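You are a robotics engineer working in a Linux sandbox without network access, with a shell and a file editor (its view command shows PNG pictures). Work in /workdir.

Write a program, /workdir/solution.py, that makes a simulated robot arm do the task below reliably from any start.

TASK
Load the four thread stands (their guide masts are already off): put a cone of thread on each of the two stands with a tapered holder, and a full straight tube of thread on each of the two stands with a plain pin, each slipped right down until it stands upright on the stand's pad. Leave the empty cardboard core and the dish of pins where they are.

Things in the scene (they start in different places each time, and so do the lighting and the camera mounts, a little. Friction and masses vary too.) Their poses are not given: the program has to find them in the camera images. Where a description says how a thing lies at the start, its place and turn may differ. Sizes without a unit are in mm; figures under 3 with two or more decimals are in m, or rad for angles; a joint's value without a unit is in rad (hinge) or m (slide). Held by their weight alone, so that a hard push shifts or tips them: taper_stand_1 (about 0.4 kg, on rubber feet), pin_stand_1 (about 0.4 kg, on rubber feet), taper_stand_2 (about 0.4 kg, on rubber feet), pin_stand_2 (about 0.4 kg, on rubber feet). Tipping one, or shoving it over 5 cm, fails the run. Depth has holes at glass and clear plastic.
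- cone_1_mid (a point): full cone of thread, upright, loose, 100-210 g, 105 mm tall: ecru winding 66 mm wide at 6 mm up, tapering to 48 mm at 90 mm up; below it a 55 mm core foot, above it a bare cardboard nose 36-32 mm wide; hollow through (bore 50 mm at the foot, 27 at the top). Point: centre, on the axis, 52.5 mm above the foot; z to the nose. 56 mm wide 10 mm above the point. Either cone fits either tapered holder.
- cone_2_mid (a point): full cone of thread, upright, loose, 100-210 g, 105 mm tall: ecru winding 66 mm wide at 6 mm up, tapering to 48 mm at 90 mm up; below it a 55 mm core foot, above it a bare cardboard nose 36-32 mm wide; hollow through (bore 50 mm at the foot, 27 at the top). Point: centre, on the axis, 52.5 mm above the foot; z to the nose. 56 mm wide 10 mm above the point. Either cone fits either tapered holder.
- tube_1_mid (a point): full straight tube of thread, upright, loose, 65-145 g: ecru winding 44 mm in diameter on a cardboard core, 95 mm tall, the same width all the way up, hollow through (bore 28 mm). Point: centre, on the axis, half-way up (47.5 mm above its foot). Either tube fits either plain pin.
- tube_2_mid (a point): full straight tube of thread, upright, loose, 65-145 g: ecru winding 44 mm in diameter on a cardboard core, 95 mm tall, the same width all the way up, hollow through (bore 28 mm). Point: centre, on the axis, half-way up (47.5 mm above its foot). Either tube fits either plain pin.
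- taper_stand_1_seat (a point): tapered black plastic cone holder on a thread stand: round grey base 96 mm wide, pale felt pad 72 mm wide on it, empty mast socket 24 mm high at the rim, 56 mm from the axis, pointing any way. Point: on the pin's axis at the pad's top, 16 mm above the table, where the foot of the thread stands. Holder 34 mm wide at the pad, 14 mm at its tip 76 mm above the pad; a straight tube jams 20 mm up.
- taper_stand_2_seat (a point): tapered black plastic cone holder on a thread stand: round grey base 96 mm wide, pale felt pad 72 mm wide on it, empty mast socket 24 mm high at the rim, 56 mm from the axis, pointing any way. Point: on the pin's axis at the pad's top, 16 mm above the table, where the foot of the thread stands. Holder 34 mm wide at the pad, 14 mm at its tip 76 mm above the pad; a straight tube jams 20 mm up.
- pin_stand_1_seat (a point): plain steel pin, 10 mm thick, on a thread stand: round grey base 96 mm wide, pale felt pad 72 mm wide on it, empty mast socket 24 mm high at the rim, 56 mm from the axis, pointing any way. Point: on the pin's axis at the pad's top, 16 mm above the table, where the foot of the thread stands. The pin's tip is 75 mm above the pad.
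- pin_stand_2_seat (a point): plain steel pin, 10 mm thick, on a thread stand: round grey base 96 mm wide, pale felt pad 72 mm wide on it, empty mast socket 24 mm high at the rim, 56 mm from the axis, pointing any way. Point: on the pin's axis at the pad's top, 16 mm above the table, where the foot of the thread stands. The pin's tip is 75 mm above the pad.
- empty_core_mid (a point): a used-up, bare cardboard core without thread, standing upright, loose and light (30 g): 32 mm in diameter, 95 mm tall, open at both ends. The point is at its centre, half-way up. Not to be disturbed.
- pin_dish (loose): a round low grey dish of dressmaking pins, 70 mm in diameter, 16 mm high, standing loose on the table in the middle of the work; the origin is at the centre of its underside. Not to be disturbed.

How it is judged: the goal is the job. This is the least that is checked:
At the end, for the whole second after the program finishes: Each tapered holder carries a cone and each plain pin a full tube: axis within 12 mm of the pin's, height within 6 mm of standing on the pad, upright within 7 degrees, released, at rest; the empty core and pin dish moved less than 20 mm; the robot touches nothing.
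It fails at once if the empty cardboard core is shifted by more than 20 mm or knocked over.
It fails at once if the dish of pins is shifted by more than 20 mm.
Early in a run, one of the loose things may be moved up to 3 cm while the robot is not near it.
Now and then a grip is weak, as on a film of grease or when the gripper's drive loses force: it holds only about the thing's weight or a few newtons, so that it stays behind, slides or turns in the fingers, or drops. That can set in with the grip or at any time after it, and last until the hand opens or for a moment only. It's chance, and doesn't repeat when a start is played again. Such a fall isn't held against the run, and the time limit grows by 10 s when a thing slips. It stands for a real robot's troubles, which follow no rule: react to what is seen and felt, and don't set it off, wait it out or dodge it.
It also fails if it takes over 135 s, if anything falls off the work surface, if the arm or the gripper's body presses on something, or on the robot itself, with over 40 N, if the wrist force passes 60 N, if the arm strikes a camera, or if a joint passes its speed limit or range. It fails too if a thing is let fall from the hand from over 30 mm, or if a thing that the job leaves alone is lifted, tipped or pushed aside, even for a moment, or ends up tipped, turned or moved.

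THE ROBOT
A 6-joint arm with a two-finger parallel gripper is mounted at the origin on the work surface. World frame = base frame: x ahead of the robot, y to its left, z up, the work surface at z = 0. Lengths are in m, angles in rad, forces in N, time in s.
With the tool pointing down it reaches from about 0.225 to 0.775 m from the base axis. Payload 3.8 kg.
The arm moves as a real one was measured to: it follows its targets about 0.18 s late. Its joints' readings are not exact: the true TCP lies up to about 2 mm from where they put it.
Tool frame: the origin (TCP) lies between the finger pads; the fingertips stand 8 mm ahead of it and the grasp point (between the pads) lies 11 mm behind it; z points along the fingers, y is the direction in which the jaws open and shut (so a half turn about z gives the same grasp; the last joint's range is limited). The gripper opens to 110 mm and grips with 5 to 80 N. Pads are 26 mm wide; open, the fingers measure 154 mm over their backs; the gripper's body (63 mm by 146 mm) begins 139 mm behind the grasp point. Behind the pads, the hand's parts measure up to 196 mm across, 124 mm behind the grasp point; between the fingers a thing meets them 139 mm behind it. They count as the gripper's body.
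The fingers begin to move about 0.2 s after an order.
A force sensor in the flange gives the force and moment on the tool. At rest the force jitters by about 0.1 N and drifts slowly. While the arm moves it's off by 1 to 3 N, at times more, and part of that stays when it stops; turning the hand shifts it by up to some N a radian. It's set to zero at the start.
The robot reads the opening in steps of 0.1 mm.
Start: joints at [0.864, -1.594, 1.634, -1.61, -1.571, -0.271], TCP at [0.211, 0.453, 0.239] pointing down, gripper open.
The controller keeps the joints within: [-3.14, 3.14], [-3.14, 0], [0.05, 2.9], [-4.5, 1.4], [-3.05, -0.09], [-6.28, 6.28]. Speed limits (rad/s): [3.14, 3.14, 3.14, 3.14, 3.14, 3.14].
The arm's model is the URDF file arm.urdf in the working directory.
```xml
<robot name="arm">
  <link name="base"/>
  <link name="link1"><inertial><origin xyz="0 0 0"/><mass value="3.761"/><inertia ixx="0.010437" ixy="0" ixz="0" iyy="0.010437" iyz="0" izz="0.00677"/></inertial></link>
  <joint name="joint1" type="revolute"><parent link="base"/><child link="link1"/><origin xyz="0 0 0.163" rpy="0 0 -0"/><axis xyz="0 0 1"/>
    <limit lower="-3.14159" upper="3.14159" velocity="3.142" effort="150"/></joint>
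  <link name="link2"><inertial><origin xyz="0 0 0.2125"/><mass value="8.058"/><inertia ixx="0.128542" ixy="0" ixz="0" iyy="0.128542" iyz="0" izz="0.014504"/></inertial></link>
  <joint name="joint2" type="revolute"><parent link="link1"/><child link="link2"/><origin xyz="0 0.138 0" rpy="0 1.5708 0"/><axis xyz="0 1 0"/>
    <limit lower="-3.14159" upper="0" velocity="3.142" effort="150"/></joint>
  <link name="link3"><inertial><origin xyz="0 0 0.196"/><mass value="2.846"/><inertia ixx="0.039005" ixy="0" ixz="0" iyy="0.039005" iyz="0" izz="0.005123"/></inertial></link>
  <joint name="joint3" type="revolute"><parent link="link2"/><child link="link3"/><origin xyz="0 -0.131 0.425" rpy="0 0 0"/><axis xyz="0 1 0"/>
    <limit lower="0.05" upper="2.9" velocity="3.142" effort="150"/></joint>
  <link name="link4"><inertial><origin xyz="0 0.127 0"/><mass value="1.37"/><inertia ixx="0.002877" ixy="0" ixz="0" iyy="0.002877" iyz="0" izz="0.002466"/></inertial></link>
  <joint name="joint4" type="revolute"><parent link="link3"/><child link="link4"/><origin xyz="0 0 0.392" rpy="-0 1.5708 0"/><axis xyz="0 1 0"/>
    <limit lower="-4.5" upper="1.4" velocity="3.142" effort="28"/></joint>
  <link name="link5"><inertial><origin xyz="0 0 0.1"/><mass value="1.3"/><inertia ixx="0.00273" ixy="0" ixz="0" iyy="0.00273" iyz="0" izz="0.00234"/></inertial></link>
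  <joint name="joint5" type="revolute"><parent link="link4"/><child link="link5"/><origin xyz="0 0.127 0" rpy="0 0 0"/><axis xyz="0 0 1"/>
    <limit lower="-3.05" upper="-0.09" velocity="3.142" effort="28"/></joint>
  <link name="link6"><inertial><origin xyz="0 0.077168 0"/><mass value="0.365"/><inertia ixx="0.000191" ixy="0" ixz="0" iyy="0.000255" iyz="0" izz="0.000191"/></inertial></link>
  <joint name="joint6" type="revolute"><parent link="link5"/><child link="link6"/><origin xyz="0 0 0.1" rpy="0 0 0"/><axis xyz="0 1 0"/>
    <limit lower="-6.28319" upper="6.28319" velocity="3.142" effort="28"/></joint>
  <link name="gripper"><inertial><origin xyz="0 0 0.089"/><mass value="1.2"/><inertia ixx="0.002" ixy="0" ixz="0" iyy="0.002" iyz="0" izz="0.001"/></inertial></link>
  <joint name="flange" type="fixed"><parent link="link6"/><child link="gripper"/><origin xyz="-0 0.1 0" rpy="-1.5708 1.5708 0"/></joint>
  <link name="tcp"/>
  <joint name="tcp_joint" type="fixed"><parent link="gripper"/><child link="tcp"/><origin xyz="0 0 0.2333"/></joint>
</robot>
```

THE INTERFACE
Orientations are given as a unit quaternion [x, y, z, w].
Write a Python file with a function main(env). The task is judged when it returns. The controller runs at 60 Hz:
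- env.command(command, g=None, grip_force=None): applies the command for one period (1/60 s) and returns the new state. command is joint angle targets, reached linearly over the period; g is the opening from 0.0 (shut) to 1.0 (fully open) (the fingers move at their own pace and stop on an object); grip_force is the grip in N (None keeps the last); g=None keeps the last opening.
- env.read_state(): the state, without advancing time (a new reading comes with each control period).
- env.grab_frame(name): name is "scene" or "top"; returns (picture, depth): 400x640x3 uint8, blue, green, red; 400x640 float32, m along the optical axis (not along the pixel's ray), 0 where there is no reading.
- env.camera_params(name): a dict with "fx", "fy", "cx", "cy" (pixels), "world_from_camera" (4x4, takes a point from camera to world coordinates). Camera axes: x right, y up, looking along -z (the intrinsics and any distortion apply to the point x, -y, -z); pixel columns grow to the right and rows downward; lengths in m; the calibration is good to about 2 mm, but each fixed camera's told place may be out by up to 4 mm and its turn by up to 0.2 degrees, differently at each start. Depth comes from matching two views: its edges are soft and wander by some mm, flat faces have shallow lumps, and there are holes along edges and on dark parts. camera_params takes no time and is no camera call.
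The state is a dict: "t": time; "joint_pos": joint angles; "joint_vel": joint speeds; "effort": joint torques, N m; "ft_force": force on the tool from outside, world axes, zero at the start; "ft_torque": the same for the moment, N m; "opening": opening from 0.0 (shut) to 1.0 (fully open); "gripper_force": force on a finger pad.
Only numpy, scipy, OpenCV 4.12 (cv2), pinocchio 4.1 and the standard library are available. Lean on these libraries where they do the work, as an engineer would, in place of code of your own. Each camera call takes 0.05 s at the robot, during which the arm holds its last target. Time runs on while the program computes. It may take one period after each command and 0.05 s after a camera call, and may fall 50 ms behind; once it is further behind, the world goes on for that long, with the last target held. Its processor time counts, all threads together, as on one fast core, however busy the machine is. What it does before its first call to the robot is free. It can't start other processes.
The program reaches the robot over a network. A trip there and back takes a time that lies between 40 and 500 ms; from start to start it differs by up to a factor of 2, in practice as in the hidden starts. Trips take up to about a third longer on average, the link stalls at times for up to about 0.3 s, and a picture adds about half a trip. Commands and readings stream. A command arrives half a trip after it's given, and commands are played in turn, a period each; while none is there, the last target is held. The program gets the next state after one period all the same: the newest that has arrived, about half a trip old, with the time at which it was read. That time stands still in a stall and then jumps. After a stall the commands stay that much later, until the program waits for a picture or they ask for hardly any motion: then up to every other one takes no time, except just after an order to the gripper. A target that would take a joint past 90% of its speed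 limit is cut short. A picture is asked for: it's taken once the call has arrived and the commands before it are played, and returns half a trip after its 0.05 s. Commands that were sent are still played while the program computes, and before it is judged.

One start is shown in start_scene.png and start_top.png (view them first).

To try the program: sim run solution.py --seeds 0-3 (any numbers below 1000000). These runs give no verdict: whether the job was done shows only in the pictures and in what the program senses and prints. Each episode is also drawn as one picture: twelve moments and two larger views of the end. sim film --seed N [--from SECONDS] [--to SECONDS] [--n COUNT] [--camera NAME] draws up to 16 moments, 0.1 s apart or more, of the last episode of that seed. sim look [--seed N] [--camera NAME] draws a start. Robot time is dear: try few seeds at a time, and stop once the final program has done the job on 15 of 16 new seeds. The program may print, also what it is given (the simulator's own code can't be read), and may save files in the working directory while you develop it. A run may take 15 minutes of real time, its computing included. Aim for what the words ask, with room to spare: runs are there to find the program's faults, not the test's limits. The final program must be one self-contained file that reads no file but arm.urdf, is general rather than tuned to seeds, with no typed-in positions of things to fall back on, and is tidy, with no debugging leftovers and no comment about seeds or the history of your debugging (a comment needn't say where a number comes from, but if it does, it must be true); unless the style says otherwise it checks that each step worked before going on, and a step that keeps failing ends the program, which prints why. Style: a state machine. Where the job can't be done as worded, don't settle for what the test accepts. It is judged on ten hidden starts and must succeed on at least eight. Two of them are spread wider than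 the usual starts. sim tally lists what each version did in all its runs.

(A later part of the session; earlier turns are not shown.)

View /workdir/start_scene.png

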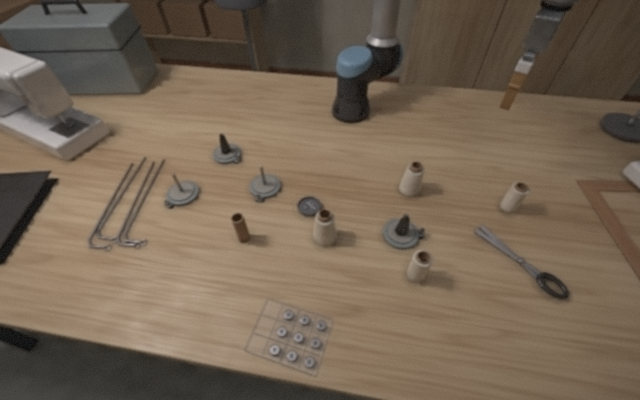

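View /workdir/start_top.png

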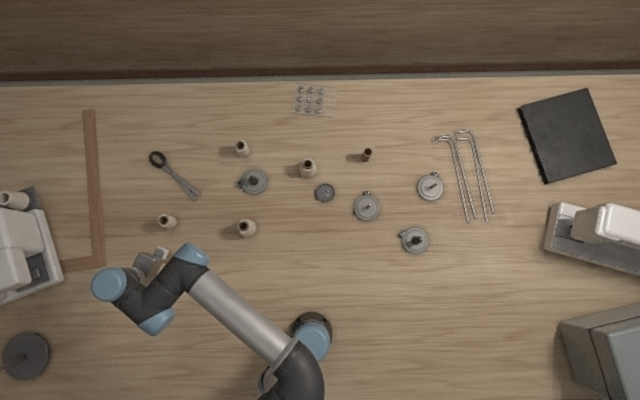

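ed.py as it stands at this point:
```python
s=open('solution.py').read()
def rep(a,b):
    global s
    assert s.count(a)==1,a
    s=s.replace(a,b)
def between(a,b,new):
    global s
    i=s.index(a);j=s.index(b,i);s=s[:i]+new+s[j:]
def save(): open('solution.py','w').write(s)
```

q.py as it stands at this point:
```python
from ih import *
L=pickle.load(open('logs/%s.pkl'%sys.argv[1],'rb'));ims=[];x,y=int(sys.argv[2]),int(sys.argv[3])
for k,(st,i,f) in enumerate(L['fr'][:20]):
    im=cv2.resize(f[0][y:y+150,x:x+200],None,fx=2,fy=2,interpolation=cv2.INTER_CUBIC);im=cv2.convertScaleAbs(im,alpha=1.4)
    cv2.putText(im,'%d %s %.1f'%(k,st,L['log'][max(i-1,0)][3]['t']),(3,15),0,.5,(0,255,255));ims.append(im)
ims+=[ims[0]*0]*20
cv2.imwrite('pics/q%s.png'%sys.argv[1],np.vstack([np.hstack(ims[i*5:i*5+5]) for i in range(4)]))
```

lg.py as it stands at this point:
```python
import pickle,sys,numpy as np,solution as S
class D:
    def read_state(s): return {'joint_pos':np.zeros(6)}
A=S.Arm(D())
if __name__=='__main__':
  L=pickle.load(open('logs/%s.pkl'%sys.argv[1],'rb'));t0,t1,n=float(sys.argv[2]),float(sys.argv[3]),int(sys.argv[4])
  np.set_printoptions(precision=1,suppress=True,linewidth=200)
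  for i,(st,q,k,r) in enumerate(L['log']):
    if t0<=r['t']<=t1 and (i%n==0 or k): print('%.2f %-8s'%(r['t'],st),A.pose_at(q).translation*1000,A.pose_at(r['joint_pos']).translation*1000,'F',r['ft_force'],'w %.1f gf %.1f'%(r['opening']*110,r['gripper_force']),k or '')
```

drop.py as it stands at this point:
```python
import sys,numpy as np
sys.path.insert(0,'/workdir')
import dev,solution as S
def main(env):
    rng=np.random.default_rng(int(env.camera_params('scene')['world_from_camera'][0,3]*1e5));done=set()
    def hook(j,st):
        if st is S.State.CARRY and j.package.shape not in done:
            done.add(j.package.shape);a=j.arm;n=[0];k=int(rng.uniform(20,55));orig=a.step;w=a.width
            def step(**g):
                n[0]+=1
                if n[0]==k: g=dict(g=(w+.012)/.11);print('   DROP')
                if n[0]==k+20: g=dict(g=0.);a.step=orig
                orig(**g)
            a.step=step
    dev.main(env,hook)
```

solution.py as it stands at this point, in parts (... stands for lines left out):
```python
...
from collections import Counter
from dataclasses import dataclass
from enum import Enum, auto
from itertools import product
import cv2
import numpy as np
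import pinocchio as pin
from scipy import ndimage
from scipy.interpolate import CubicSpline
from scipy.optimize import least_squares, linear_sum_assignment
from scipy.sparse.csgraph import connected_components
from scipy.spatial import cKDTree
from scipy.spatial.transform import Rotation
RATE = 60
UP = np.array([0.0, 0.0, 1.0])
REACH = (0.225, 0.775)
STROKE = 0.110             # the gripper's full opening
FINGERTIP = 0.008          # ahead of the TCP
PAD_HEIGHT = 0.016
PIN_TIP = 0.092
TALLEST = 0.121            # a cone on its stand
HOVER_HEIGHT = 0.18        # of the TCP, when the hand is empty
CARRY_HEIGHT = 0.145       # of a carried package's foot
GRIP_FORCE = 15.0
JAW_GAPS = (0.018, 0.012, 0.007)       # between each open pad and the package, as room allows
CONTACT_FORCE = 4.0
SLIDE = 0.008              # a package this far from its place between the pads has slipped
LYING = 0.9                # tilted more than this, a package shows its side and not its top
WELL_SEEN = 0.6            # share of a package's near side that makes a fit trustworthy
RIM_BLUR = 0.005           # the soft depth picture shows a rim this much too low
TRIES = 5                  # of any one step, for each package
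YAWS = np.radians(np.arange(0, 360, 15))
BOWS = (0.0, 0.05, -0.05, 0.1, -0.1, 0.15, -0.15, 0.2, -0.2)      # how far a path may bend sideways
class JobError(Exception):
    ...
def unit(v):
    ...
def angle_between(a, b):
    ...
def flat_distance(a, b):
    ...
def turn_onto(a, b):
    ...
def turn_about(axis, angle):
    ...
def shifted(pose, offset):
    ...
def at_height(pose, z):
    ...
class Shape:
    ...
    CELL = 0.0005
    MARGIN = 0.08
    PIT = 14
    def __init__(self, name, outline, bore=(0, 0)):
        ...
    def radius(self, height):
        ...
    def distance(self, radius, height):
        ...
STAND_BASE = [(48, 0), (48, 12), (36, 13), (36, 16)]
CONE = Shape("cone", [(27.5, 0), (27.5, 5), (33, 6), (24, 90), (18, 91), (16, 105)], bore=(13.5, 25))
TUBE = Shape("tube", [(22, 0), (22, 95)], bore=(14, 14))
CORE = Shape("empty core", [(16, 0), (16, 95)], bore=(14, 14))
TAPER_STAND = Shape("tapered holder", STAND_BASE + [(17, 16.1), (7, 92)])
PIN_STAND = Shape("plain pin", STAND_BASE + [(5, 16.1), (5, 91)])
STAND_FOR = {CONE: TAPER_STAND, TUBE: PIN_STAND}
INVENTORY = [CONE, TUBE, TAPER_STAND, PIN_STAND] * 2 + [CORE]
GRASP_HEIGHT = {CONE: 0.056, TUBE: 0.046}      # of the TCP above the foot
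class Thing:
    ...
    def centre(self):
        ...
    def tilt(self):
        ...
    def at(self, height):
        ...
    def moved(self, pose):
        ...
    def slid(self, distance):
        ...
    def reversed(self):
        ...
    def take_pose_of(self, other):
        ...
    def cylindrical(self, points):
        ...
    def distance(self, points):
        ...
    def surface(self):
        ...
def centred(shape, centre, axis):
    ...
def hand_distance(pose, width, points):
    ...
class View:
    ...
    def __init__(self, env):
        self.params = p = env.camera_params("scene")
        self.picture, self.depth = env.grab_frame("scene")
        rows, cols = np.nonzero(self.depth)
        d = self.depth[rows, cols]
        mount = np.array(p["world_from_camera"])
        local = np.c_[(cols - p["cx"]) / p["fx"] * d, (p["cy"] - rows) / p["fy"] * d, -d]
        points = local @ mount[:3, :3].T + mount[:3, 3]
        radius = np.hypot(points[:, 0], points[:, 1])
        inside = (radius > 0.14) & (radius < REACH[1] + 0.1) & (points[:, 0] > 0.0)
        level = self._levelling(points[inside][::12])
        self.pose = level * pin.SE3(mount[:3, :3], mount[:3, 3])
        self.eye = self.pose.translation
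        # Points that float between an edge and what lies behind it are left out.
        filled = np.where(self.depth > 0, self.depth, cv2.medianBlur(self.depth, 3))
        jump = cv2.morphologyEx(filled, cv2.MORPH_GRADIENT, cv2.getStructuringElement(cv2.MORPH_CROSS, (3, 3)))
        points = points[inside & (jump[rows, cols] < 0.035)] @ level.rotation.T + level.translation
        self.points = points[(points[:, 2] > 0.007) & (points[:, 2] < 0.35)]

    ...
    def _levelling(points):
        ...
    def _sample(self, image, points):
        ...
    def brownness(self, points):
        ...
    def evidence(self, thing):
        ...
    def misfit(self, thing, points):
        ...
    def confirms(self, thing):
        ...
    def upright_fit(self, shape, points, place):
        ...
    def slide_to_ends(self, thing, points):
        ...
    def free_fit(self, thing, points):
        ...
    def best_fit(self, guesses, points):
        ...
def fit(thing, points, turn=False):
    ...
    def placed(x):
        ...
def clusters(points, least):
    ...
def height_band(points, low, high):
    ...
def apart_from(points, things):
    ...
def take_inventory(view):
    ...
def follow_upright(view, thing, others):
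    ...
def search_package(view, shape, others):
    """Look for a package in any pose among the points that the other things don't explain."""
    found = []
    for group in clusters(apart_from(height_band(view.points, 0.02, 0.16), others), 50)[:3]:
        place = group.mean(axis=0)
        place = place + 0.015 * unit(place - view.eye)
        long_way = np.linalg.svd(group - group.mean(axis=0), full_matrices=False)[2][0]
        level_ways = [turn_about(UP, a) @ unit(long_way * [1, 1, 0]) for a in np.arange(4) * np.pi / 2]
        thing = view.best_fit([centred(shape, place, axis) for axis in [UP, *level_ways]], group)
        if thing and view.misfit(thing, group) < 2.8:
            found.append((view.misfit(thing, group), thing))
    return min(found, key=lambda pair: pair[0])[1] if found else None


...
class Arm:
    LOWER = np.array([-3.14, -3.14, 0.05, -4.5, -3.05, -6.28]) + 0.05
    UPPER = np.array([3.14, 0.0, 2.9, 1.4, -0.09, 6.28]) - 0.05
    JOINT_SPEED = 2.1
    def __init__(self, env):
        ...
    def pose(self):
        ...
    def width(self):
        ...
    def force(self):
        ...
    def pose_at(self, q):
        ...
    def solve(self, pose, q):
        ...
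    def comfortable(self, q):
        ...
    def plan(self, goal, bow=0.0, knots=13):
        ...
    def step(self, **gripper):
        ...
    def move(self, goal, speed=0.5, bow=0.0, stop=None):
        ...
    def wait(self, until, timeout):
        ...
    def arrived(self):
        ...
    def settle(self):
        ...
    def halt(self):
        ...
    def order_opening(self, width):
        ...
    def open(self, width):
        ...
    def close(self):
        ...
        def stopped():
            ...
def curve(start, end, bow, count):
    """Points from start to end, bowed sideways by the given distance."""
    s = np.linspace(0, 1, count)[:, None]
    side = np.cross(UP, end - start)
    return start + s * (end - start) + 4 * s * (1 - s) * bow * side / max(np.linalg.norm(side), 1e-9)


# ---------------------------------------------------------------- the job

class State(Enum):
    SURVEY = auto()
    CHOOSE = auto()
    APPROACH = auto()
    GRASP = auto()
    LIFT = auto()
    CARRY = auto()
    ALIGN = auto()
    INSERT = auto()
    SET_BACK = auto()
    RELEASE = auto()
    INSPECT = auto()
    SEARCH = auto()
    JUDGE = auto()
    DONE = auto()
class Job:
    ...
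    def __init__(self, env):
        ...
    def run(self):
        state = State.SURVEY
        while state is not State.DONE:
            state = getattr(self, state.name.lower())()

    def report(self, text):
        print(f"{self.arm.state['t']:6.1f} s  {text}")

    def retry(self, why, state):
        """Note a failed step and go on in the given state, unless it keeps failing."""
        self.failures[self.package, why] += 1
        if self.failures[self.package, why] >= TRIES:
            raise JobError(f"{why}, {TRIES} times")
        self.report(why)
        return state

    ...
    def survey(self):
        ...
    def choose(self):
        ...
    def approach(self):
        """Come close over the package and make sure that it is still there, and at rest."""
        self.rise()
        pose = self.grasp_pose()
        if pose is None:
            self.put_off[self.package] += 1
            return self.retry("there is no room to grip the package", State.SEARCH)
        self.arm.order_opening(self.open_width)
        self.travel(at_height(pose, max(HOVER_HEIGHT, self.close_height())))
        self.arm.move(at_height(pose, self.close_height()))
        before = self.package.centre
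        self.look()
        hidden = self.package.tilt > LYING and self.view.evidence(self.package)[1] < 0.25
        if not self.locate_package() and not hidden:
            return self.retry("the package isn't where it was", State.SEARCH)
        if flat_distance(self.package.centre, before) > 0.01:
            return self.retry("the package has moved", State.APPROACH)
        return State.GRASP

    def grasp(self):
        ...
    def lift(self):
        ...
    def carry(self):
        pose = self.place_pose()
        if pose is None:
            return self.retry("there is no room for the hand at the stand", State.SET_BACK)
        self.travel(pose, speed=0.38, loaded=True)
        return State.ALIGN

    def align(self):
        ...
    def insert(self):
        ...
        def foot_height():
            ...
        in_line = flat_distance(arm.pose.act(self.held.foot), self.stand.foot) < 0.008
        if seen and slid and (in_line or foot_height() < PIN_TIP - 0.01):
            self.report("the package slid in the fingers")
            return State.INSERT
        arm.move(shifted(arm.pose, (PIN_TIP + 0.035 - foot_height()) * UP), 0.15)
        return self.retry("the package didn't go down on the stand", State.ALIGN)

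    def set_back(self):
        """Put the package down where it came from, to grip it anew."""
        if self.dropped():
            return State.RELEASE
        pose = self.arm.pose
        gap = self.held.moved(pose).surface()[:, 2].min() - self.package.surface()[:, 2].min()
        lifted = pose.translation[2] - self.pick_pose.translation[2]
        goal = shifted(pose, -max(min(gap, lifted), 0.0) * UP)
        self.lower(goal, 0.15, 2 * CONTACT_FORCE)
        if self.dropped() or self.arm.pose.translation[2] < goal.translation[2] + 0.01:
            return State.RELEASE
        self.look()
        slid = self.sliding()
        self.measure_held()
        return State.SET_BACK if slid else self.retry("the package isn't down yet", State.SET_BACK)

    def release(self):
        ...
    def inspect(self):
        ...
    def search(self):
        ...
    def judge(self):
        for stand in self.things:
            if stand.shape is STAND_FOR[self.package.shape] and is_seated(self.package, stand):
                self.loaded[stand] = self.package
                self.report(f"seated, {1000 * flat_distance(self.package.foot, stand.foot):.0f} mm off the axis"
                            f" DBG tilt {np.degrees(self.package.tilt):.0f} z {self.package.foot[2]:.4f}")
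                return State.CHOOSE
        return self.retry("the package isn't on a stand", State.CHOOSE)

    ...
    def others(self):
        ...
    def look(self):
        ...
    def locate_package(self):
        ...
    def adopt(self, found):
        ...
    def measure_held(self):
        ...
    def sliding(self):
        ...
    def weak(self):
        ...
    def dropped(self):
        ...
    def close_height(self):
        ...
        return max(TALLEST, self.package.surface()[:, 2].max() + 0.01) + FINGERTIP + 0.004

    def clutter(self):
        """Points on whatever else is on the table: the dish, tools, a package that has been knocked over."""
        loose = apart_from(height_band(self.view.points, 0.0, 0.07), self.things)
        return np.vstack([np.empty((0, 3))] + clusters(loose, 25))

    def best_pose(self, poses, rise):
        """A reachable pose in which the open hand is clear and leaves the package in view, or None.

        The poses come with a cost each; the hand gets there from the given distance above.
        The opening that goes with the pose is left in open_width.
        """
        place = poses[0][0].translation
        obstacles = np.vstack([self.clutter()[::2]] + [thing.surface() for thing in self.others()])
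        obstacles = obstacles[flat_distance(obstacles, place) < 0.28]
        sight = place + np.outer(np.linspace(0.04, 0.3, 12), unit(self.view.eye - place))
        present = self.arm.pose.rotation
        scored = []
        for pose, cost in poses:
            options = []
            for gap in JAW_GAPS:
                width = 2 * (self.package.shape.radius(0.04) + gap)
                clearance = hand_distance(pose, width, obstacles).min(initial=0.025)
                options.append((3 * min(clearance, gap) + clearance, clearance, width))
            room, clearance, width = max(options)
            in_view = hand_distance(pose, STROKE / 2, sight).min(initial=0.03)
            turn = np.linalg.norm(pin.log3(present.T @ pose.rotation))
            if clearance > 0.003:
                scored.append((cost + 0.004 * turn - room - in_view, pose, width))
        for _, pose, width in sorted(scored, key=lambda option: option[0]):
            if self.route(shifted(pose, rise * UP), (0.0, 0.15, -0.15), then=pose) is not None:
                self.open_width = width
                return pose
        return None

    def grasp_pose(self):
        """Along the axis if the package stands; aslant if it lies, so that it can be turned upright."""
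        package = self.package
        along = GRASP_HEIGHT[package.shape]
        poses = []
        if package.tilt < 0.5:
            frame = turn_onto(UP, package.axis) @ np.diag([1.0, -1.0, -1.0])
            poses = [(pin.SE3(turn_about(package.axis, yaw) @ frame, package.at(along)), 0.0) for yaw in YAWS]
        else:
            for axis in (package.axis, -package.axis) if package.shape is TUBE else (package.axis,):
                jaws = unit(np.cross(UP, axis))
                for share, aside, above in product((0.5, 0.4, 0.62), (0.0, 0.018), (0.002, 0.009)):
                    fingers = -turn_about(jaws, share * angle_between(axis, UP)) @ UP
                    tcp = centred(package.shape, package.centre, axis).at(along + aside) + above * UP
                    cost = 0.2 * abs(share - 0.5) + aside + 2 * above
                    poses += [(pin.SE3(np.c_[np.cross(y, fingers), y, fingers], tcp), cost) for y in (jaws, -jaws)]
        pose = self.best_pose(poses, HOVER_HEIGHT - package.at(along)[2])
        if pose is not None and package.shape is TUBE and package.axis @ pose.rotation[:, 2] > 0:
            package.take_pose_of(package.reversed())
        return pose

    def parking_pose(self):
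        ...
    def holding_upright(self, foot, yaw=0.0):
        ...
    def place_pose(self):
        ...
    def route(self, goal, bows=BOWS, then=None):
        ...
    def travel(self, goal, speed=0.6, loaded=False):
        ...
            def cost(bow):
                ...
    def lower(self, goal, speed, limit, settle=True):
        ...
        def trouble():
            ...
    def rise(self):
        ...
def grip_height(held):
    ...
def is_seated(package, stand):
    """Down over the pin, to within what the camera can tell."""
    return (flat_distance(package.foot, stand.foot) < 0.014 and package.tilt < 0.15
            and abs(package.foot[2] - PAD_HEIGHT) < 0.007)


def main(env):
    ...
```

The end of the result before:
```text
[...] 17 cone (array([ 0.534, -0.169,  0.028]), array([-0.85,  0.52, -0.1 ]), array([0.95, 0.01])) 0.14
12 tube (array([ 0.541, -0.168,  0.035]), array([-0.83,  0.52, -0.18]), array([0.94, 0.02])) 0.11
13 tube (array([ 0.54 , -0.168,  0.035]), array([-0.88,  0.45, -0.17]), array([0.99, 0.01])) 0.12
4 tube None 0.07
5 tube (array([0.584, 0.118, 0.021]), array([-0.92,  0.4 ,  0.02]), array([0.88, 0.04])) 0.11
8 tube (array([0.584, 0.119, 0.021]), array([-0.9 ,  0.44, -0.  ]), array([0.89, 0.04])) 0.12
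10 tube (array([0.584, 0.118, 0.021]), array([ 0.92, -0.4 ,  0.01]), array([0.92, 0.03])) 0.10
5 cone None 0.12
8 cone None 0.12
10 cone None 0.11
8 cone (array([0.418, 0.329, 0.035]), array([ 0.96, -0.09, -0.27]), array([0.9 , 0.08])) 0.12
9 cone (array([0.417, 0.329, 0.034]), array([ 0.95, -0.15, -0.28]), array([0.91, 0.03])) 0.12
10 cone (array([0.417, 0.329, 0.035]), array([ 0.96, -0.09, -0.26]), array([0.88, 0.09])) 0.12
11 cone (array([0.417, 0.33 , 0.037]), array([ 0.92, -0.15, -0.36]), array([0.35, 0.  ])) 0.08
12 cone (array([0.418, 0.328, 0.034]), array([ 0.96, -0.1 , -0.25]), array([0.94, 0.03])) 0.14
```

```bash
cd /workdir; sed -i 's/rng.uniform(20,55)/rng.uniform(12,40)/; s/k+20/k+16/' drop.py; sim run drop.py --seeds 8,11,12,13 | grep -v "DBG foot" | grep -v "DBG held.* -1. *\]"
```

```text
seed 8: ran (90.24 s, 1.44 s of it while the program computed)
  peaks (forces smoothed over 0.04 s; joint_speed as a share of its limit): {'wrist_N': 16.36, 'joint_speed': 0.65}
  printed:
       0.0 s  cone at [ 0.659 -0.077  0.052] goes to the tapered holder at [ 0.636 -0.321]
       DROP
       9.9 s  the package slipped from the hand
      12.5 s  the package isn't on a stand
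      12.5 s  cone at [ 0.406 -0.19   0.052] goes to the tapered holder at [ 0.655 -0.317]
      27.5 s  seated, 2 mm off the axis DBG tilt 1 z 0.0167
      27.5 s  tube at [ 0.561 -0.128  0.048] goes to the plain pin at [0.55  0.171]
       DROP
      37.1 s  the package slipped from the hand
      39.3 s  the package isn't on a stand
      39.3 s  tube at [ 0.41  -0.318  0.048] goes to the plain pin at [0.55  0.171]
      57.2 s  seated, 2 mm off the axis DBG tilt 4 z 0.0168
      57.2 s  tube at [0.037 0.156 0.153] goes to the plain pin at [0.602 0.377]
      60.3 s  the package isn't where it was
      62.0 s  the package isn't on a stand
      62.0 s  tube at [0.491 0.001 0.022] goes to the plain pin at [0.601 0.376]
      69.4 s  DBG held [-42.6   2.5  47.9] raw 57.6 axis [ 0.64 -0.13 -0.76] w 0.0431 gf 15 ev [0.61 0.13] 4.78
      71.1 s  DBG held [-44.4   0.3  46.1] raw 60.5 axis [ 0.72  0.04 -0.7 ] w 0.0431 gf 15 ev [0.68 0.01] 1.46
      74.7 s  DBG held [-40.5  -1.5  41.9] raw 58.2 axis [ 0.72 -0.   -0.7 ] w 0.0431 gf 15 ev [0.88 0.04] 1.50
      81.0 s  seated, 1 mm off the axis DBG tilt 1 z 0.0166
      81.0 s  cone at [ 0.459 -0.481  0.027] goes to the tapered holder at [0.397 0.179]
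      81.0 s  there is no room to grip the package
      82.9 s  the package isn't on a stand
      82.9 s  cone at [-0.008  0.147  0.151] goes to the tapered holder at [0.397 0.181]
      86.0 s  the package isn't where it was
      87.6 s  the package isn't on a stand
      87.6 s  cone at [ 0.458 -0.48   0.028] goes to the tapered holder at [0.397 0.182]
      87.6 s  there is no room to grip the package
      88.1 s  the package isn't on a stand
      88.1 s  cone at [ 0.456 -0.48   0.028] goes to the tapered holder at [0.398 0.181]
      88.1 s  there is no room to grip the package
      88.6 s  stopped: the package isn't on a stand, 5 times
    /workdir/logs/108705.pkl
seed 11: ran (88.89 s, 1.38 s of it while the program computed)
  peaks (forces smoothed over 0.04 s; joint_speed as a share of its limit): {'wrist_N': 21.67, 'joint_speed': 0.63}
  printed:
       0.0 s  tube at [0.572 0.127 0.048] goes to the plain pin at [0.697 0.074]
       DROP
       9.1 s  the package slipped from the hand
      11.6 s  the package isn't on a stand
      11.6 s  tube at [0.659 0.225 0.021] goes to the plain pin at [0.696 0.074]
      17.9 s  DBG held [-30.4   2.1  34.8] raw 46.8 axis [ 0.71 -0.07 -0.71] w 0.0434 gf 15 ev [0.72 0.03] 2.08
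      19.6 s  DBG held [-30.9   1.   34.2] raw 46.4 axis [ 0.72 -0.09 -0.69] w 0.0434 gf 15 ev [0.71 0.01] 1.36
      22.4 s  DBG held [-33.1   2.   32.2] raw 50.8 axis [ 0.72 -0.05 -0.7 ] w 0.0434 gf 15 ev [0.84 0.06] 1.84
      28.5 s  seated, 3 mm off the axis DBG tilt 1 z 0.0171
      28.5 s  cone at [0.532 0.309 0.052] goes to the tapered holder at [0.334 0.345]
       DROP
      36.9 s  the package slipped from the hand
      39.1 s  the package can't be seen properly
      39.1 s  cone at [ 0.413 -0.307  0.052] goes to the tapered holder at [ 0.577 -0.011]
      56.3 s  seated, 1 mm off the axis DBG tilt 2 z 0.0146
      56.3 s  tube at [0.38  0.201 0.048] goes to the plain pin at [ 0.656 -0.151]
      73.0 s  seated, 1 mm off the axis DBG tilt 2 z 0.0151
      74.7 s  the package isn't on a stand
      74.7 s  cone at [0.348 0.249 0.03 ] goes to the tapered holder at [0.334 0.345]
      77.3 s  there is no room to grip the package
      77.9 s  there is no room to grip the package
      79.3 s  the package isn't on a stand
      79.3 s  cone at [-0.02   0.155  0.157] goes to the tapered holder at [0.334 0.345]
      81.3 s  the package isn't where it was
      83.0 s  the package isn't on a stand
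      83.0 s  cone at [0.349 0.249 0.028] goes to the tapered holder at [0.335 0.345]
      83.0 s  there is no room to grip the package
      83.5 s  the package isn't on a stand
      83.5 s  cone at [0.349 0.249 0.03 ] goes to the tapered holder at [0.335 0.347]
      86.7 s  there is no room to grip the package
      87.4 s  stopped: there is no room to grip the package, 5 times
    /workdir/logs/105131.pkl
seed 12: ran (82.45 s, 1.43 s of it while the program computed)
  peaks (forces smoothed over 0.04 s; joint_speed as a share of its limit): {'wrist_N': 21.73, 'joint_speed': 0.58}
  printed:
       0.0 s  cone at [0.471 0.352 0.052] goes to the tapered holder at [0.618 0.225]
       DROP
       8.9 s  the package slipped from the hand
      11.3 s  the package isn't on a stand
      11.3 s  cone at [0.48  0.418 0.028] goes to the tapered holder at [0.617 0.224]
      11.3 s  there is no room to grip the package
      11.9 s  the package isn't on a stand
      11.9 s  cone at [ 0.472 -0.325  0.052] goes to the tapered holder at [ 0.619 -0.119]
      27.7 s  seated, 2 mm off the axis DBG tilt 2 z 0.0160
      27.7 s  tube at [0.474 0.09  0.048] goes to the plain pin at [ 0.401 -0.177]
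       DROP
      37.8 s  the package slipped from the hand
      40.0 s  the package isn't on a stand
      40.0 s  tube at [0.423 0.079 0.048] goes to the plain pin at [ 0.401 -0.175]
      56.1 s  seated, 4 mm off the axis DBG tilt 2 z 0.0137
      56.1 s  tube at [ 0.693 -0.055  0.048] goes to the plain pin at [ 0.479 -0.483]
      73.4 s  seated, 3 mm off the axis DBG tilt 4 z 0.0177
      73.4 s  cone at [0.024 0.152 0.156] goes to the tapered holder at [0.618 0.224]
      78.0 s  the package isn't where it was
      79.7 s  the package isn't on a stand
      79.7 s  cone at [0.479 0.418 0.028] goes to the tapered holder at [0.617 0.224]
      79.7 s  there is no room to grip the package
      80.2 s  the package isn't on a stand
      80.2 s  cone at [0.479 0.417 0.029] goes to the tapered holder at [0.618 0.224]
      80.2 s  there is no room to grip the package
      80.8 s  stopped: the package isn't on a stand, 5 times
    /workdir/logs/106247.pkl
seed 13: ran (69.34 s, 0.63 s of it while the program computed)
  peaks (forces smoothed over 0.04 s; joint_speed as a share of its limit): {'wrist_N': 17.16, 'joint_speed': 0.55}
  printed:
       0.0 s  tube at [ 0.506 -0.192  0.048] goes to the plain pin at [ 0.567 -0.098]
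       DROP
      10.8 s  the package slipped from the hand
      13.4 s  seated, 8 mm off the axis DBG tilt 1 z 0.0115
      13.4 s  cone at [0.381 0.199 0.052] goes to the tapered holder at [0.306 0.344]
       DROP
      22.8 s  the package slipped from the hand
      25.5 s  seated, 12 mm off the axis DBG tilt 3 z 0.0166
      25.5 s  cone at [0.471 0.253 0.052] goes to the tapered holder at [ 0.654 -0.204]
      31.2 s  the grip doesn't hold properly
      33.3 s  the package isn't on a stand
      33.3 s  cone at [0.474 0.254 0.052] goes to the tapered holder at [ 0.654 -0.204]
      50.2 s  seated, 2 mm off the axis DBG tilt 1 z 0.0159
      50.2 s  tube at [0.6   0.139 0.048] goes to the plain pin at [ 0.573 -0.395]
      67.7 s  seated, 2 mm off the axis DBG tilt 1 z 0.0160
      67.7 s  all four stands are loaded
    /workdir/logs/108224.pkl
seed 8 drawn, picture: /workdir/pics/film_32_8.png
seed 11 drawn, picture: /workdir/pics/film_32_11.png
seed 12 drawn, picture: /workdir/pics/film_32_12.png
seed 13 drawn, picture: /workdir/pics/film_32_13.png
4 run
```

```bash
cd /workdir; python3 - <<'E'
from ed import *
rep("inside = (radius > 0.14) &","inside = (radius > REACH[0] - 0.03) &")
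rep('''        if thing and view.misfit(thing, group) < 2.8:
            found''','''        if thing is None or thing.surface()[:, 2].min() > PIN_TIP or np.hypot(*thing.centre[:2]) < REACH[0]:
            continue
        if view.misfit(thing, group) < 2.8:
            found''')
rep("    SET_BACK = auto()\n","    RELOCATE = auto()\n    SET_DOWN = auto()\n")
s_=open('solution.py').read()
import ed
ed.s=ed.s.replace("SET_BACK","SET_DOWN").replace("def set_back","def set_down")
rep('''"""Put the package down where it came from, to grip it anew."""''','''"""Put the package down on the table below, to grip it anew."""''')
rep('''        if pose is None:
            return self.retry("there is no room for the hand at the stand", State.SET_DOWN)''','''        if pose is None and self.package.tilt > LYING:
            return self.retry("the package can't be stood up with this grip", State.RELOCATE)
        if pose is None:
            self.put_off[self.package] += 1
            return self.retry("there is no room for the hand at the stand", State.SET_DOWN)''')
rep('''    def set_down(self):''','''    def relocate(self):
        """Take a lying package to an open spot and turn it so that it can be gripped aslant there."""
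        arm = self.arm
        tree = cKDTree(self.obstacles()[:, :2])
        lying = self.held.moved(arm.pose)
        heading = np.arctan2(lying.axis[1], lying.axis[0])
        options = []
        for radius, bearing, yaw in product((0.4, 0.48, 0.56, 0.64), np.linspace(-0.8, 0.8, 13), YAWS[::2]):
            spot = radius * np.array([np.cos(bearing), np.sin(bearing)])
            nose = np.array([np.cos(heading + yaw), np.sin(heading + yaw)])
            if 0.33 < np.linalg.norm(spot + 0.24 * nose) < 0.65:       # where the wrist will be
                room = np.minimum(tree.query([spot, spot + 0.1 * nose])[0], 0.13).min()
                effort = 0.06 * flat_distance(spot, lying.centre[:2]) + 0.004 * min(yaw, 2 * np.pi - yaw)
                if room > 0.075:
                    options.append((effort - room, spot, yaw))
        for _, spot, yaw in sorted(options, key=lambda option: option[0]):
            goal = pin.SE3(turn_about(UP, yaw) @ arm.pose.rotation, np.append(spot, arm.pose.translation[2]))
            down = at_height(goal, self.pick_pose.translation[2])
            if self.route(goal, then=down) is not None:
                self.travel(goal, speed=0.38, loaded=True)
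                self.pick_pose = down
                break
        return State.SET_DOWN

    def set_down(self):''')
rep('''        gap = self.held.moved(pose).surface()[:, 2].min() - self.package.surface()[:, 2].min()
        lifted = pose.translation[2] - self.pick_pose.translation[2]
''','''        gap = self.held.moved(pose).surface()[:, 2].min()
        lifted = pose.translation[2] - self.pick_pose.translation[2]
''')
rep('''    def best_pose(self''','''    def obstacles(self):
        return np.vstack([self.clutter()[::2]] + [thing.surface() for thing in self.others()])

    def best_pose(self''')
rep('''        obstacles = np.vstack([self.clutter()[::2]] + [thing.surface() for thing in self.others()])
''','''        obstacles = self.obstacles()
''')
rep('''aslant if it lies, so that it can be turned upright."""''','''aslant if it lies, so that it can be turned upright.

        The slant is a share of the package's tilt.  Failing that, any grip from above will do to relocate it.
        """''')
rep("product((0.5, 0.4, 0.62), (0.0, 0.018), (0.002, 0.009)):","product((0.5, 0.4, 0.62, 0.0, -0.3), (0.0, 0.018), (0.002, 0.009)):")
rep('''    def retry(self, why, state):''','''    def retry(self, why, state, tries=TRIES):''')
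rep('''>= TRIES:
            raise JobError(f"{why}, {TRIES} times")''','''>= tries:
            raise JobError(f"{why}, {tries} times")''')
rep('''"the package isn't on a stand", State.CHOOSE)''','''"the package isn't on a stand yet", State.CHOOSE, 2 * TRIES)''')
rep("stand.foot) < 0.014 and","stand.foot) < 0.017 and")
# a tube's two ends are alike: the end the hand leans towards is its top
rep('''        if pose is not None and package.shape is TUBE and package.axis @ pose.rotation[:, 2] > 0:''','''        if pose is not None and package.shape is TUBE and package.axis @ pose.rotation[:, 2] > 0.1:''')
save()
E
sim run drop.py --seeds 8,11,12,14 | grep -v "DBG foot" | grep -v "DBG held.* -1. *\]"
```

```text
seed 8: ran (108.55 s, 1.13 s of it while the program computed)
  peaks (forces smoothed over 0.04 s; joint_speed as a share of its limit): {'wrist_N': 16.36, 'joint_speed': 0.58}
  printed:
       0.0 s  cone at [ 0.659 -0.077  0.052] goes to the tapered holder at [ 0.636 -0.321]
       DROP
       9.8 s  the package slipped from the hand
      12.4 s  the package isn't on a stand yet
      12.4 s  cone at [ 0.406 -0.19   0.052] goes to the tapered holder at [ 0.656 -0.318]
      27.5 s  seated, 2 mm off the axis DBG tilt 1 z 0.0169
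      27.5 s  tube at [ 0.561 -0.128  0.048] goes to the plain pin at [0.55  0.171]
       DROP
      37.0 s  the package slipped from the hand
      39.2 s  the package isn't on a stand yet
      39.2 s  tube at [ 0.456 -0.02   0.022] goes to the plain pin at [0.549 0.17 ]
      45.5 s  DBG held [-26.6   4.3  37.5] raw 42.2 axis [ 0.61 -0.12 -0.78] w 0.0432 gf 15 ev [0.47 0.07] 4.09
      47.0 s  DBG held [-26.4   2.9  37.6] raw 42.4 axis [ 0.69  0.02 -0.72] w 0.0432 gf 15 ev [0.46 0.02] 1.83
      50.1 s  DBG held [-21.5   1.   35. ] raw 40.6 axis [ 0.68 -0.06 -0.73] w 0.0432 gf 15 ev [0.83 0.09] 1.81
      56.6 s  seated, 5 mm off the axis DBG tilt 3 z 0.0173
      56.6 s  cone at [ 0.449 -0.496  0.029] goes to the tapered holder at [0.399 0.179]
      63.4 s  DBG held [-55.6   3.5  -4.8] raw 56.6 axis [0.98 0.06 0.17] w 0.0557 gf 15 ev [0.46 0.04] 2.37
      65.0 s  DBG held [-54.3   2.  -12.5] raw 56.0 axis [0.97 0.05 0.24] w 0.0557 gf 15 ev [0.52 0.04] 1.96
      65.0 s  the package can't be stood up with this grip
      71.1 s  the package isn't on a stand yet
      71.1 s  cone at [ 0.364 -0.159  0.028] goes to the tapered holder at [0.398 0.181]
      76.3 s  DBG held [-39.7   2.   39.2] raw 50.1 axis [ 0.75 -0.06 -0.65] w 0.0553 gf 15 ev [0.47 0.  ] 1.37
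      77.9 s  DBG held [-40.    3.1  38.9] raw 55.7 axis [ 0.71  0.01 -0.71] w 0.0553 gf 15 ev [0.38 0.01] 1.21
      81.2 s  DBG held [-41.    0.4  37.8] raw 56.5 axis [ 0.73  0.05 -0.69] w 0.0553 gf 15 ev [0.89 0.02] 1.19
      87.7 s  seated, 4 mm off the axis DBG tilt 4 z 0.0156
      87.7 s  tube at [ 0.411 -0.322  0.048] goes to the plain pin at [0.602 0.377]
     106.9 s  seated, 2 mm off the axis DBG tilt 1 z 0.0169
     106.9 s  all four stands are loaded
    /workdir/logs/108705.pkl
seed 11: ran (111.18 s, 1.12 s of it while the program computed)
  peaks (forces smoothed over 0.04 s; joint_speed as a share of its limit): {'wrist_N': 17.12, 'joint_speed': 0.61}
  printed:
       0.0 s  tube at [0.572 0.127 0.048] goes to the plain pin at [0.699 0.074]
       5.8 s  the grip doesn't hold properly
       7.8 s  the package isn't on a stand yet
       7.8 s  tube at [0.572 0.124 0.048] goes to the plain pin at [0.697 0.075]
       DROP
      15.3 s  the package slipped from the hand
      17.9 s  the package isn't on a stand yet
      17.9 s  tube at [0.566 0.119 0.021] goes to the plain pin at [0.697 0.075]
      24.8 s  DBG held [-31.2  -1.6  33.8] raw 47.6 axis [ 0.69 -0.04 -0.73] w 0.0426 gf 15 ev [0.84 0.07] 2.27
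      26.4 s  DBG held [-31.6  -2.9  33.5] raw 43.1 axis [ 0.7  -0.05 -0.71] w 0.0426 gf 15 ev [0.85 0.02] 1.88
      29.1 s  DBG held [-33.7  -1.6  31.4] raw 44.5 axis [ 0.72 -0.07 -0.7 ] w 0.0426 gf 15 ev [0.85 0.05] 1.89
      35.5 s  seated, 3 mm off the axis DBG tilt 1 z 0.0168
      35.5 s  cone at [0.532 0.309 0.052] goes to the tapered holder at [0.334 0.345]
      41.4 s  the grip doesn't hold properly
      43.4 s  the package isn't on a stand yet
      43.4 s  cone at [0.531 0.308 0.052] goes to the tapered holder at [0.334 0.346]
       DROP
      51.0 s  the package slipped from the hand
      53.2 s  the package isn't on a stand yet
      53.2 s  cone at [0.433 0.252 0.027] goes to the tapered holder at [0.334 0.347]
      53.2 s  there is no room to grip the package
      53.6 s  the package isn't on a stand yet
      53.6 s  cone at [ 0.413 -0.309  0.052] goes to the tapered holder at [ 0.576 -0.011]
      70.6 s  seated, 2 mm off the axis DBG tilt 1 z 0.0139
      70.6 s  tube at [0.379 0.203 0.048] goes to the plain pin at [ 0.655 -0.15 ]
      75.7 s  the grip doesn't hold properly
      77.8 s  the package isn't on a stand yet
      77.8 s  tube at [0.378 0.202 0.048] goes to the plain pin at [ 0.656 -0.152]
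      93.0 s  seated, 2 mm off the axis DBG tilt 2 z 0.0152
      93.0 s  cone at [0.431 0.255 0.028] goes to the tapered holder at [0.334 0.346]
      99.0 s  DBG held [40.2 -4.3 38.8] raw 52.8 axis [-0.71  0.03 -0.7 ] w 0.0548 gf 15 ev [0.59 0.  ] 1.68
     100.7 s  DBG held [40.1 -3.5 38.9] raw 54.1 axis [-0.7   0.01 -0.71] w 0.0548 gf 15 ev [0.49 0.02] 1.33
     103.1 s  DBG held [43.3 -3.7 35.2] raw 56.7 axis [-0.75 -0.06 -0.66] w 0.0548 gf 15 ev [0.92 0.02] 1.24
     109.5 s  seated, 3 mm off the axis DBG tilt 3 z 0.0151
     109.5 s  all four stands are loaded
    /workdir/logs/105131.pkl
seed 12: ran (98.51 s, 0.82 s of it while the program computed)
  peaks (forces smoothed over 0.04 s; joint_speed as a share of its limit): {'wrist_N': 23.01, 'joint_speed': 0.6}
  printed:
       0.0 s  cone at [0.471 0.352 0.052] goes to the tapered holder at [0.618 0.225]
       DROP
       8.9 s  the package slipped from the hand
      11.3 s  the package isn't on a stand yet
      11.3 s  cone at [0.518 0.396 0.028] goes to the tapered holder at [0.617 0.224]
      19.5 s  DBG held [-45.5   1.   32.4] raw 56.4 axis [ 0.82  0.04 -0.57] w 0.0560 gf 15 ev [0.48 0.  ] 2.01
      21.1 s  DBG held [-45.5  -0.4  32.5] raw 55.9 axis [ 0.83  0.1  -0.55] w 0.0560 gf 15 ev [0.6  0.03] 1.33
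      28.0 s  DBG held [-46.8  -0.6  30.3] raw 59.9 axis [ 0.85  0.09 -0.53] w 0.0560 gf 15 ev [0.88 0.03] 1.23
      34.4 s  seated, 4 mm off the axis DBG tilt 0 z 0.0153
      34.4 s  cone at [ 0.472 -0.325  0.052] goes to the tapered holder at [ 0.619 -0.119]
      51.8 s  seated, 3 mm off the axis DBG tilt 1 z 0.0139
      51.8 s  tube at [0.474 0.09  0.048] goes to the plain pin at [ 0.401 -0.177]
       DROP
      61.3 s  the package slipped from the hand
      63.6 s  the package isn't on a stand yet
      63.6 s  tube at [0.424 0.079 0.048] goes to the plain pin at [ 0.404 -0.175]
      79.9 s  seated, 2 mm off the axis DBG tilt 2 z 0.0146
      79.9 s  tube at [ 0.693 -0.055  0.048] goes to the plain pin at [ 0.479 -0.483]
      96.8 s  seated, 4 mm off the axis DBG tilt 5 z 0.0170
      96.8 s  all four stands are loaded
    /workdir/logs/106247.pkl
seed 14: ran (37.27 s, 0.37 s of it while the program computed)
  peaks (forces smoothed over 0.04 s; joint_speed as a share of its limit): {'wrist_N': 7.03, 'joint_speed': 0.64}
  printed:
       0.0 s  cone at [ 0.506 -0.272  0.052] goes to the tapered holder at [ 0.452 -0.386]
       DROP
       9.4 s  the package slipped from the hand
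      11.8 s  the package isn't on a stand yet
      11.8 s  cone at [ 0.48  -0.321  0.056] goes to the tapered holder at [ 0.456 -0.383]
      17.1 s  DBG held [-9.6  1.4 55.2] raw 55.8 axis [ 0.18 -0.   -0.98] w 0.0552 gf 15 ev [0.92 0.03] 2.25
      18.5 s  DBG held [-26.5   2.3  49.3] raw 56.2 axis [ 0.5  -0.04 -0.86] w 0.0552 gf 15 ev [0.88 0.04] 2.40
      22.1 s  DBG held [-30.6  -4.5  47.4] raw 58.5 axis [ 0.64 -0.08 -0.76] w 0.0551 gf 15 ev [0.94 0.01] 3.54
      25.7 s  DBG held [-43.3  -3.1  43.9] raw 61.2 axis [ 0.78 -0.   -0.62] w 0.0548 gf 14 ev [0.82 0.02] 4.29
      26.8 s  the package didn't go down on the stand
      27.1 s  DBG held [-42.   -2.2  45.5] raw 59.6 axis [ 0.83 -0.05 -0.56] w 0.0548 gf 15 ev [0.95 0.01] 3.70
      31.7 s  the package didn't go down on the stand
      32.0 s  DBG held [-52.   -3.9  33.9] raw 61.2 axis [ 0.92 -0.05 -0.4 ] w 0.0547 gf 15 ev [0.92 0.02] 3.87
      32.4 s  the package was far off the stand's axis
      33.3 s  DBG held [-59.9  -3.6  17.9] raw 59.9 axis [ 0.99 -0.09 -0.08] w 0.0545 gf 15 ev [0.98 0.  ] 3.74
      35.2 s  the package was far off the stand's axis
      35.7 s  DBG held [-62.6  -4.7   5.5] raw 60.4 axis [ 0.99 -0.09  0.14] w 0.0545 gf 15 ev [0.84 0.08] 4.02
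      35.7 s  stopped: the arm can't reach [ 0.442 -0.388  0.185]
    /workdir/logs/107556.pkl
seed 8 drawn, picture: /workdir/pics/film_36_8.png
seed 11 drawn, picture: /workdir/pics/film_36_11.png
seed 12 drawn, picture: /workdir/pics/film_36_12.png
seed 14 drawn, picture: /workdir/pics/film_36_14.png
4 run
```

```bash
cd /workdir; python3 q.py 107556 110 60; python3 lg.py 107556 14.5 27 20
```

View /workdir/pics/q107556.png

```text
14.82 GRASP    [ 479.3 -320.   101.6] [ 479.4 -320.1  125.5] F [0.1 0.2 1.4] w 94.7 gf 0.0 
15.15 GRASP    [ 479.3 -320.    64.9] [ 479.5 -320.1   90.1] F [ 0.8 -0.1  0.3] w 94.7 gf 0.0 
15.49 GRASP    [ 479.3 -320.    59.3] [ 479.3 -320.    62.2] F [ 0.1 -0.6  0.5] w 94.7 gf 0.0 
15.67 GRASP    [ 479.3 -320.    59.3] [ 479.3 -320.    59.7] F [-0.6 -0.2  0.4] w 94.7 gf 0.0 {'g': 0.0, 'grip_force': 15.0}
15.82 GRASP    [ 479.3 -320.    59.3] [ 479.3 -320.    59.4] F [-0.8  0.2  0.6] w 94.7 gf 0.0 
16.07 GRASP    [ 479.3 -320.    59.3] [ 479.4 -320.1   59.4] F [-1.1 -1.7  0.2] w 55.2 gf 16.9 
16.49 LIFT     [ 479.3 -320.    68.5] [ 479.4 -320.1   59.4] F [-0.3 -0.4  0.7] w 55.2 gf 14.9 
16.82 LIFT     [ 479.3 -320.    84.3] [ 479.1 -319.7   71.1] F [-0.9 -0.3 -4. ] w 55.2 gf 14.7 
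17.29 LIFT     [ 479.3 -320.    84.4] [ 479.1 -319.7   83.7] F [-0.9  0.4 -4.9] w 55.2 gf 14.7 
17.63 LIFT     [ 479.3 -320.   126.1] [ 478.8 -319.5   89.5] F [-1.3 -0.5 -6.9] w 55.2 gf 14.7 
17.96 LIFT     [ 479.3 -320.   194.9] [ 479.6 -319.9  147.6] F [ 1.4  0.6 -5.1] w 55.2 gf 14.6 
18.29 LIFT     [ 479.3 -320.   201. ] [ 479.4 -319.9  196.5] F [-1.  -0.2 -4.8] w 55.1 gf 14.7 
18.78 CARRY    [ 479.3 -320.1  201. ] [ 479.1 -319.7  200.3] F [-0.3  0.  -6.2] w 55.2 gf 14.7 
19.12 CARRY    [ 478.4 -322.1  201. ] [ 478.9 -320.1  200.3] F [-0.2  0.7 -6.1] w 55.2 gf 14.7 
19.45 CARRY    [ 475.9 -328.2  201. ] [ 477.6 -323.3  200.2] F [ 0.3  0.  -5. ] w 55.2 gf 14.7 
19.78 CARRY    [ 471.6 -338.4  201. ] [ 474.6 -330.7  200. ] F [-0.3  0.6 -5.7] w 55.2 gf 14.7 
20.12 CARRY    [ 466.3 -350.9  201. ] [ 469.9 -341.5  199.6] F [ 0.4  0.7 -4.7] w 55.2 gf 14.7 
20.31 CARRY    [ 461.1 -363.3  201. ] [ 466.7 -348.7  199.4] F [ 1.6  0.8 -6.4] w 55.2 gf 14.7 
20.78 CARRY    [ 457.  -373.2  201. ] [ 462.1 -359.7  199.8] F [ 0.8  0.3 -5.7] w 55.1 gf 14.6 
21.12 CARRY    [ 454.6 -378.9  201. ] [ 457.8 -370.   199.7] F [ 1.5  1.8 -6.1] w 55.1 gf 14.5 
21.45 CARRY    [ 453.9 -380.5  201. ] [ 454.9 -377.3  200.1] F [ 2.2  1.2 -5.5] w 55.1 gf 14.5 
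21.77 ALIGN    [ 453.9 -380.6  201. ] [ 453.7 -380.   200.3] F [ 2.2  1.1 -4.7] w 55.1 gf 14.5 
22.26 ALIGN    [ 452.9 -382.1  200.9] [ 453.6 -380.4  200.3] F [ 1.8  0.8 -5. ] w 55.1 gf 14.5 
22.60 INSERT   [ 449.2 -387.7  193.2] [ 449.8 -385.8  198.9] F [ 1.8  0.5 -5.3] w 54.9 gf 14.5 
22.93 INSERT   [ 449.2 -387.7  159.8] [ 448.9 -387.6  180.9] F [ 1.9  0.5 -4.8] w 54.8 gf 14.5 
23.27 INSERT   [ 449.2 -387.6  156.2] [ 448.9 -387.4  158.6] F [ 1.7  0.7 -5. ] w 54.8 gf 14.5 
23.60 INSERT   [ 449.2 -387.6  142.3] [ 448.9 -387.5  152.1] F [ 2.6  0.5 -4.7] w 54.8 gf 14.5 
23.93 INSERT   [ 449.2 -387.6  130.7] [ 448.9 -387.4  137.6] F [ 1.7  0.8 -4.5] w 54.8 gf 14.5 
24.27 INSERT   [ 449.2 -387.6  130. ] [ 448.9 -387.4  129.8] F [ 1.8  0.9 -4.9] w 54.8 gf 14.5 
24.60 INSERT   [ 449.2 -387.6  122.9] [ 448.9 -387.4  129. ] F [ 1.5  0.8 -4.6] w 54.8 gf 14.5 
24.93 INSERT   [ 449.2 -387.6   92.5] [ 449.  -387.6  114.5] F [ 2.   0.9 -2.2] w 54.8 gf 14.5 
25.27 INSERT   [ 449.  -387.7  107.3] [ 448.8 -387.4   91.1] F [ 1.9  0.8 -5.1] w 54.8 gf 14.5 
25.58 INSERT   [ 449.  -387.7  108. ] [ 448.8 -387.5  106.2] F [ 1.5  0.9 -4.1] w 54.8 gf 14.5 
26.07 INSERT   [ 449.  -387.7  116.3] [ 448.8 -387.4  107.7] F [ 1.5  0.9 -4.7] w 54.8 gf 14.5 
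26.42 INSERT   [ 449.  -387.7  160.5] [ 448.7 -387.5  127.3] F [ 1.9  0.8 -6. ] w 54.8 gf 14.6 
26.75 INSERT   [ 449.  -387.7  188. ] [ 448.8 -387.8  171.1] F [ 1.2  0.6 -4.3] w 54.8 gf 14.5
```

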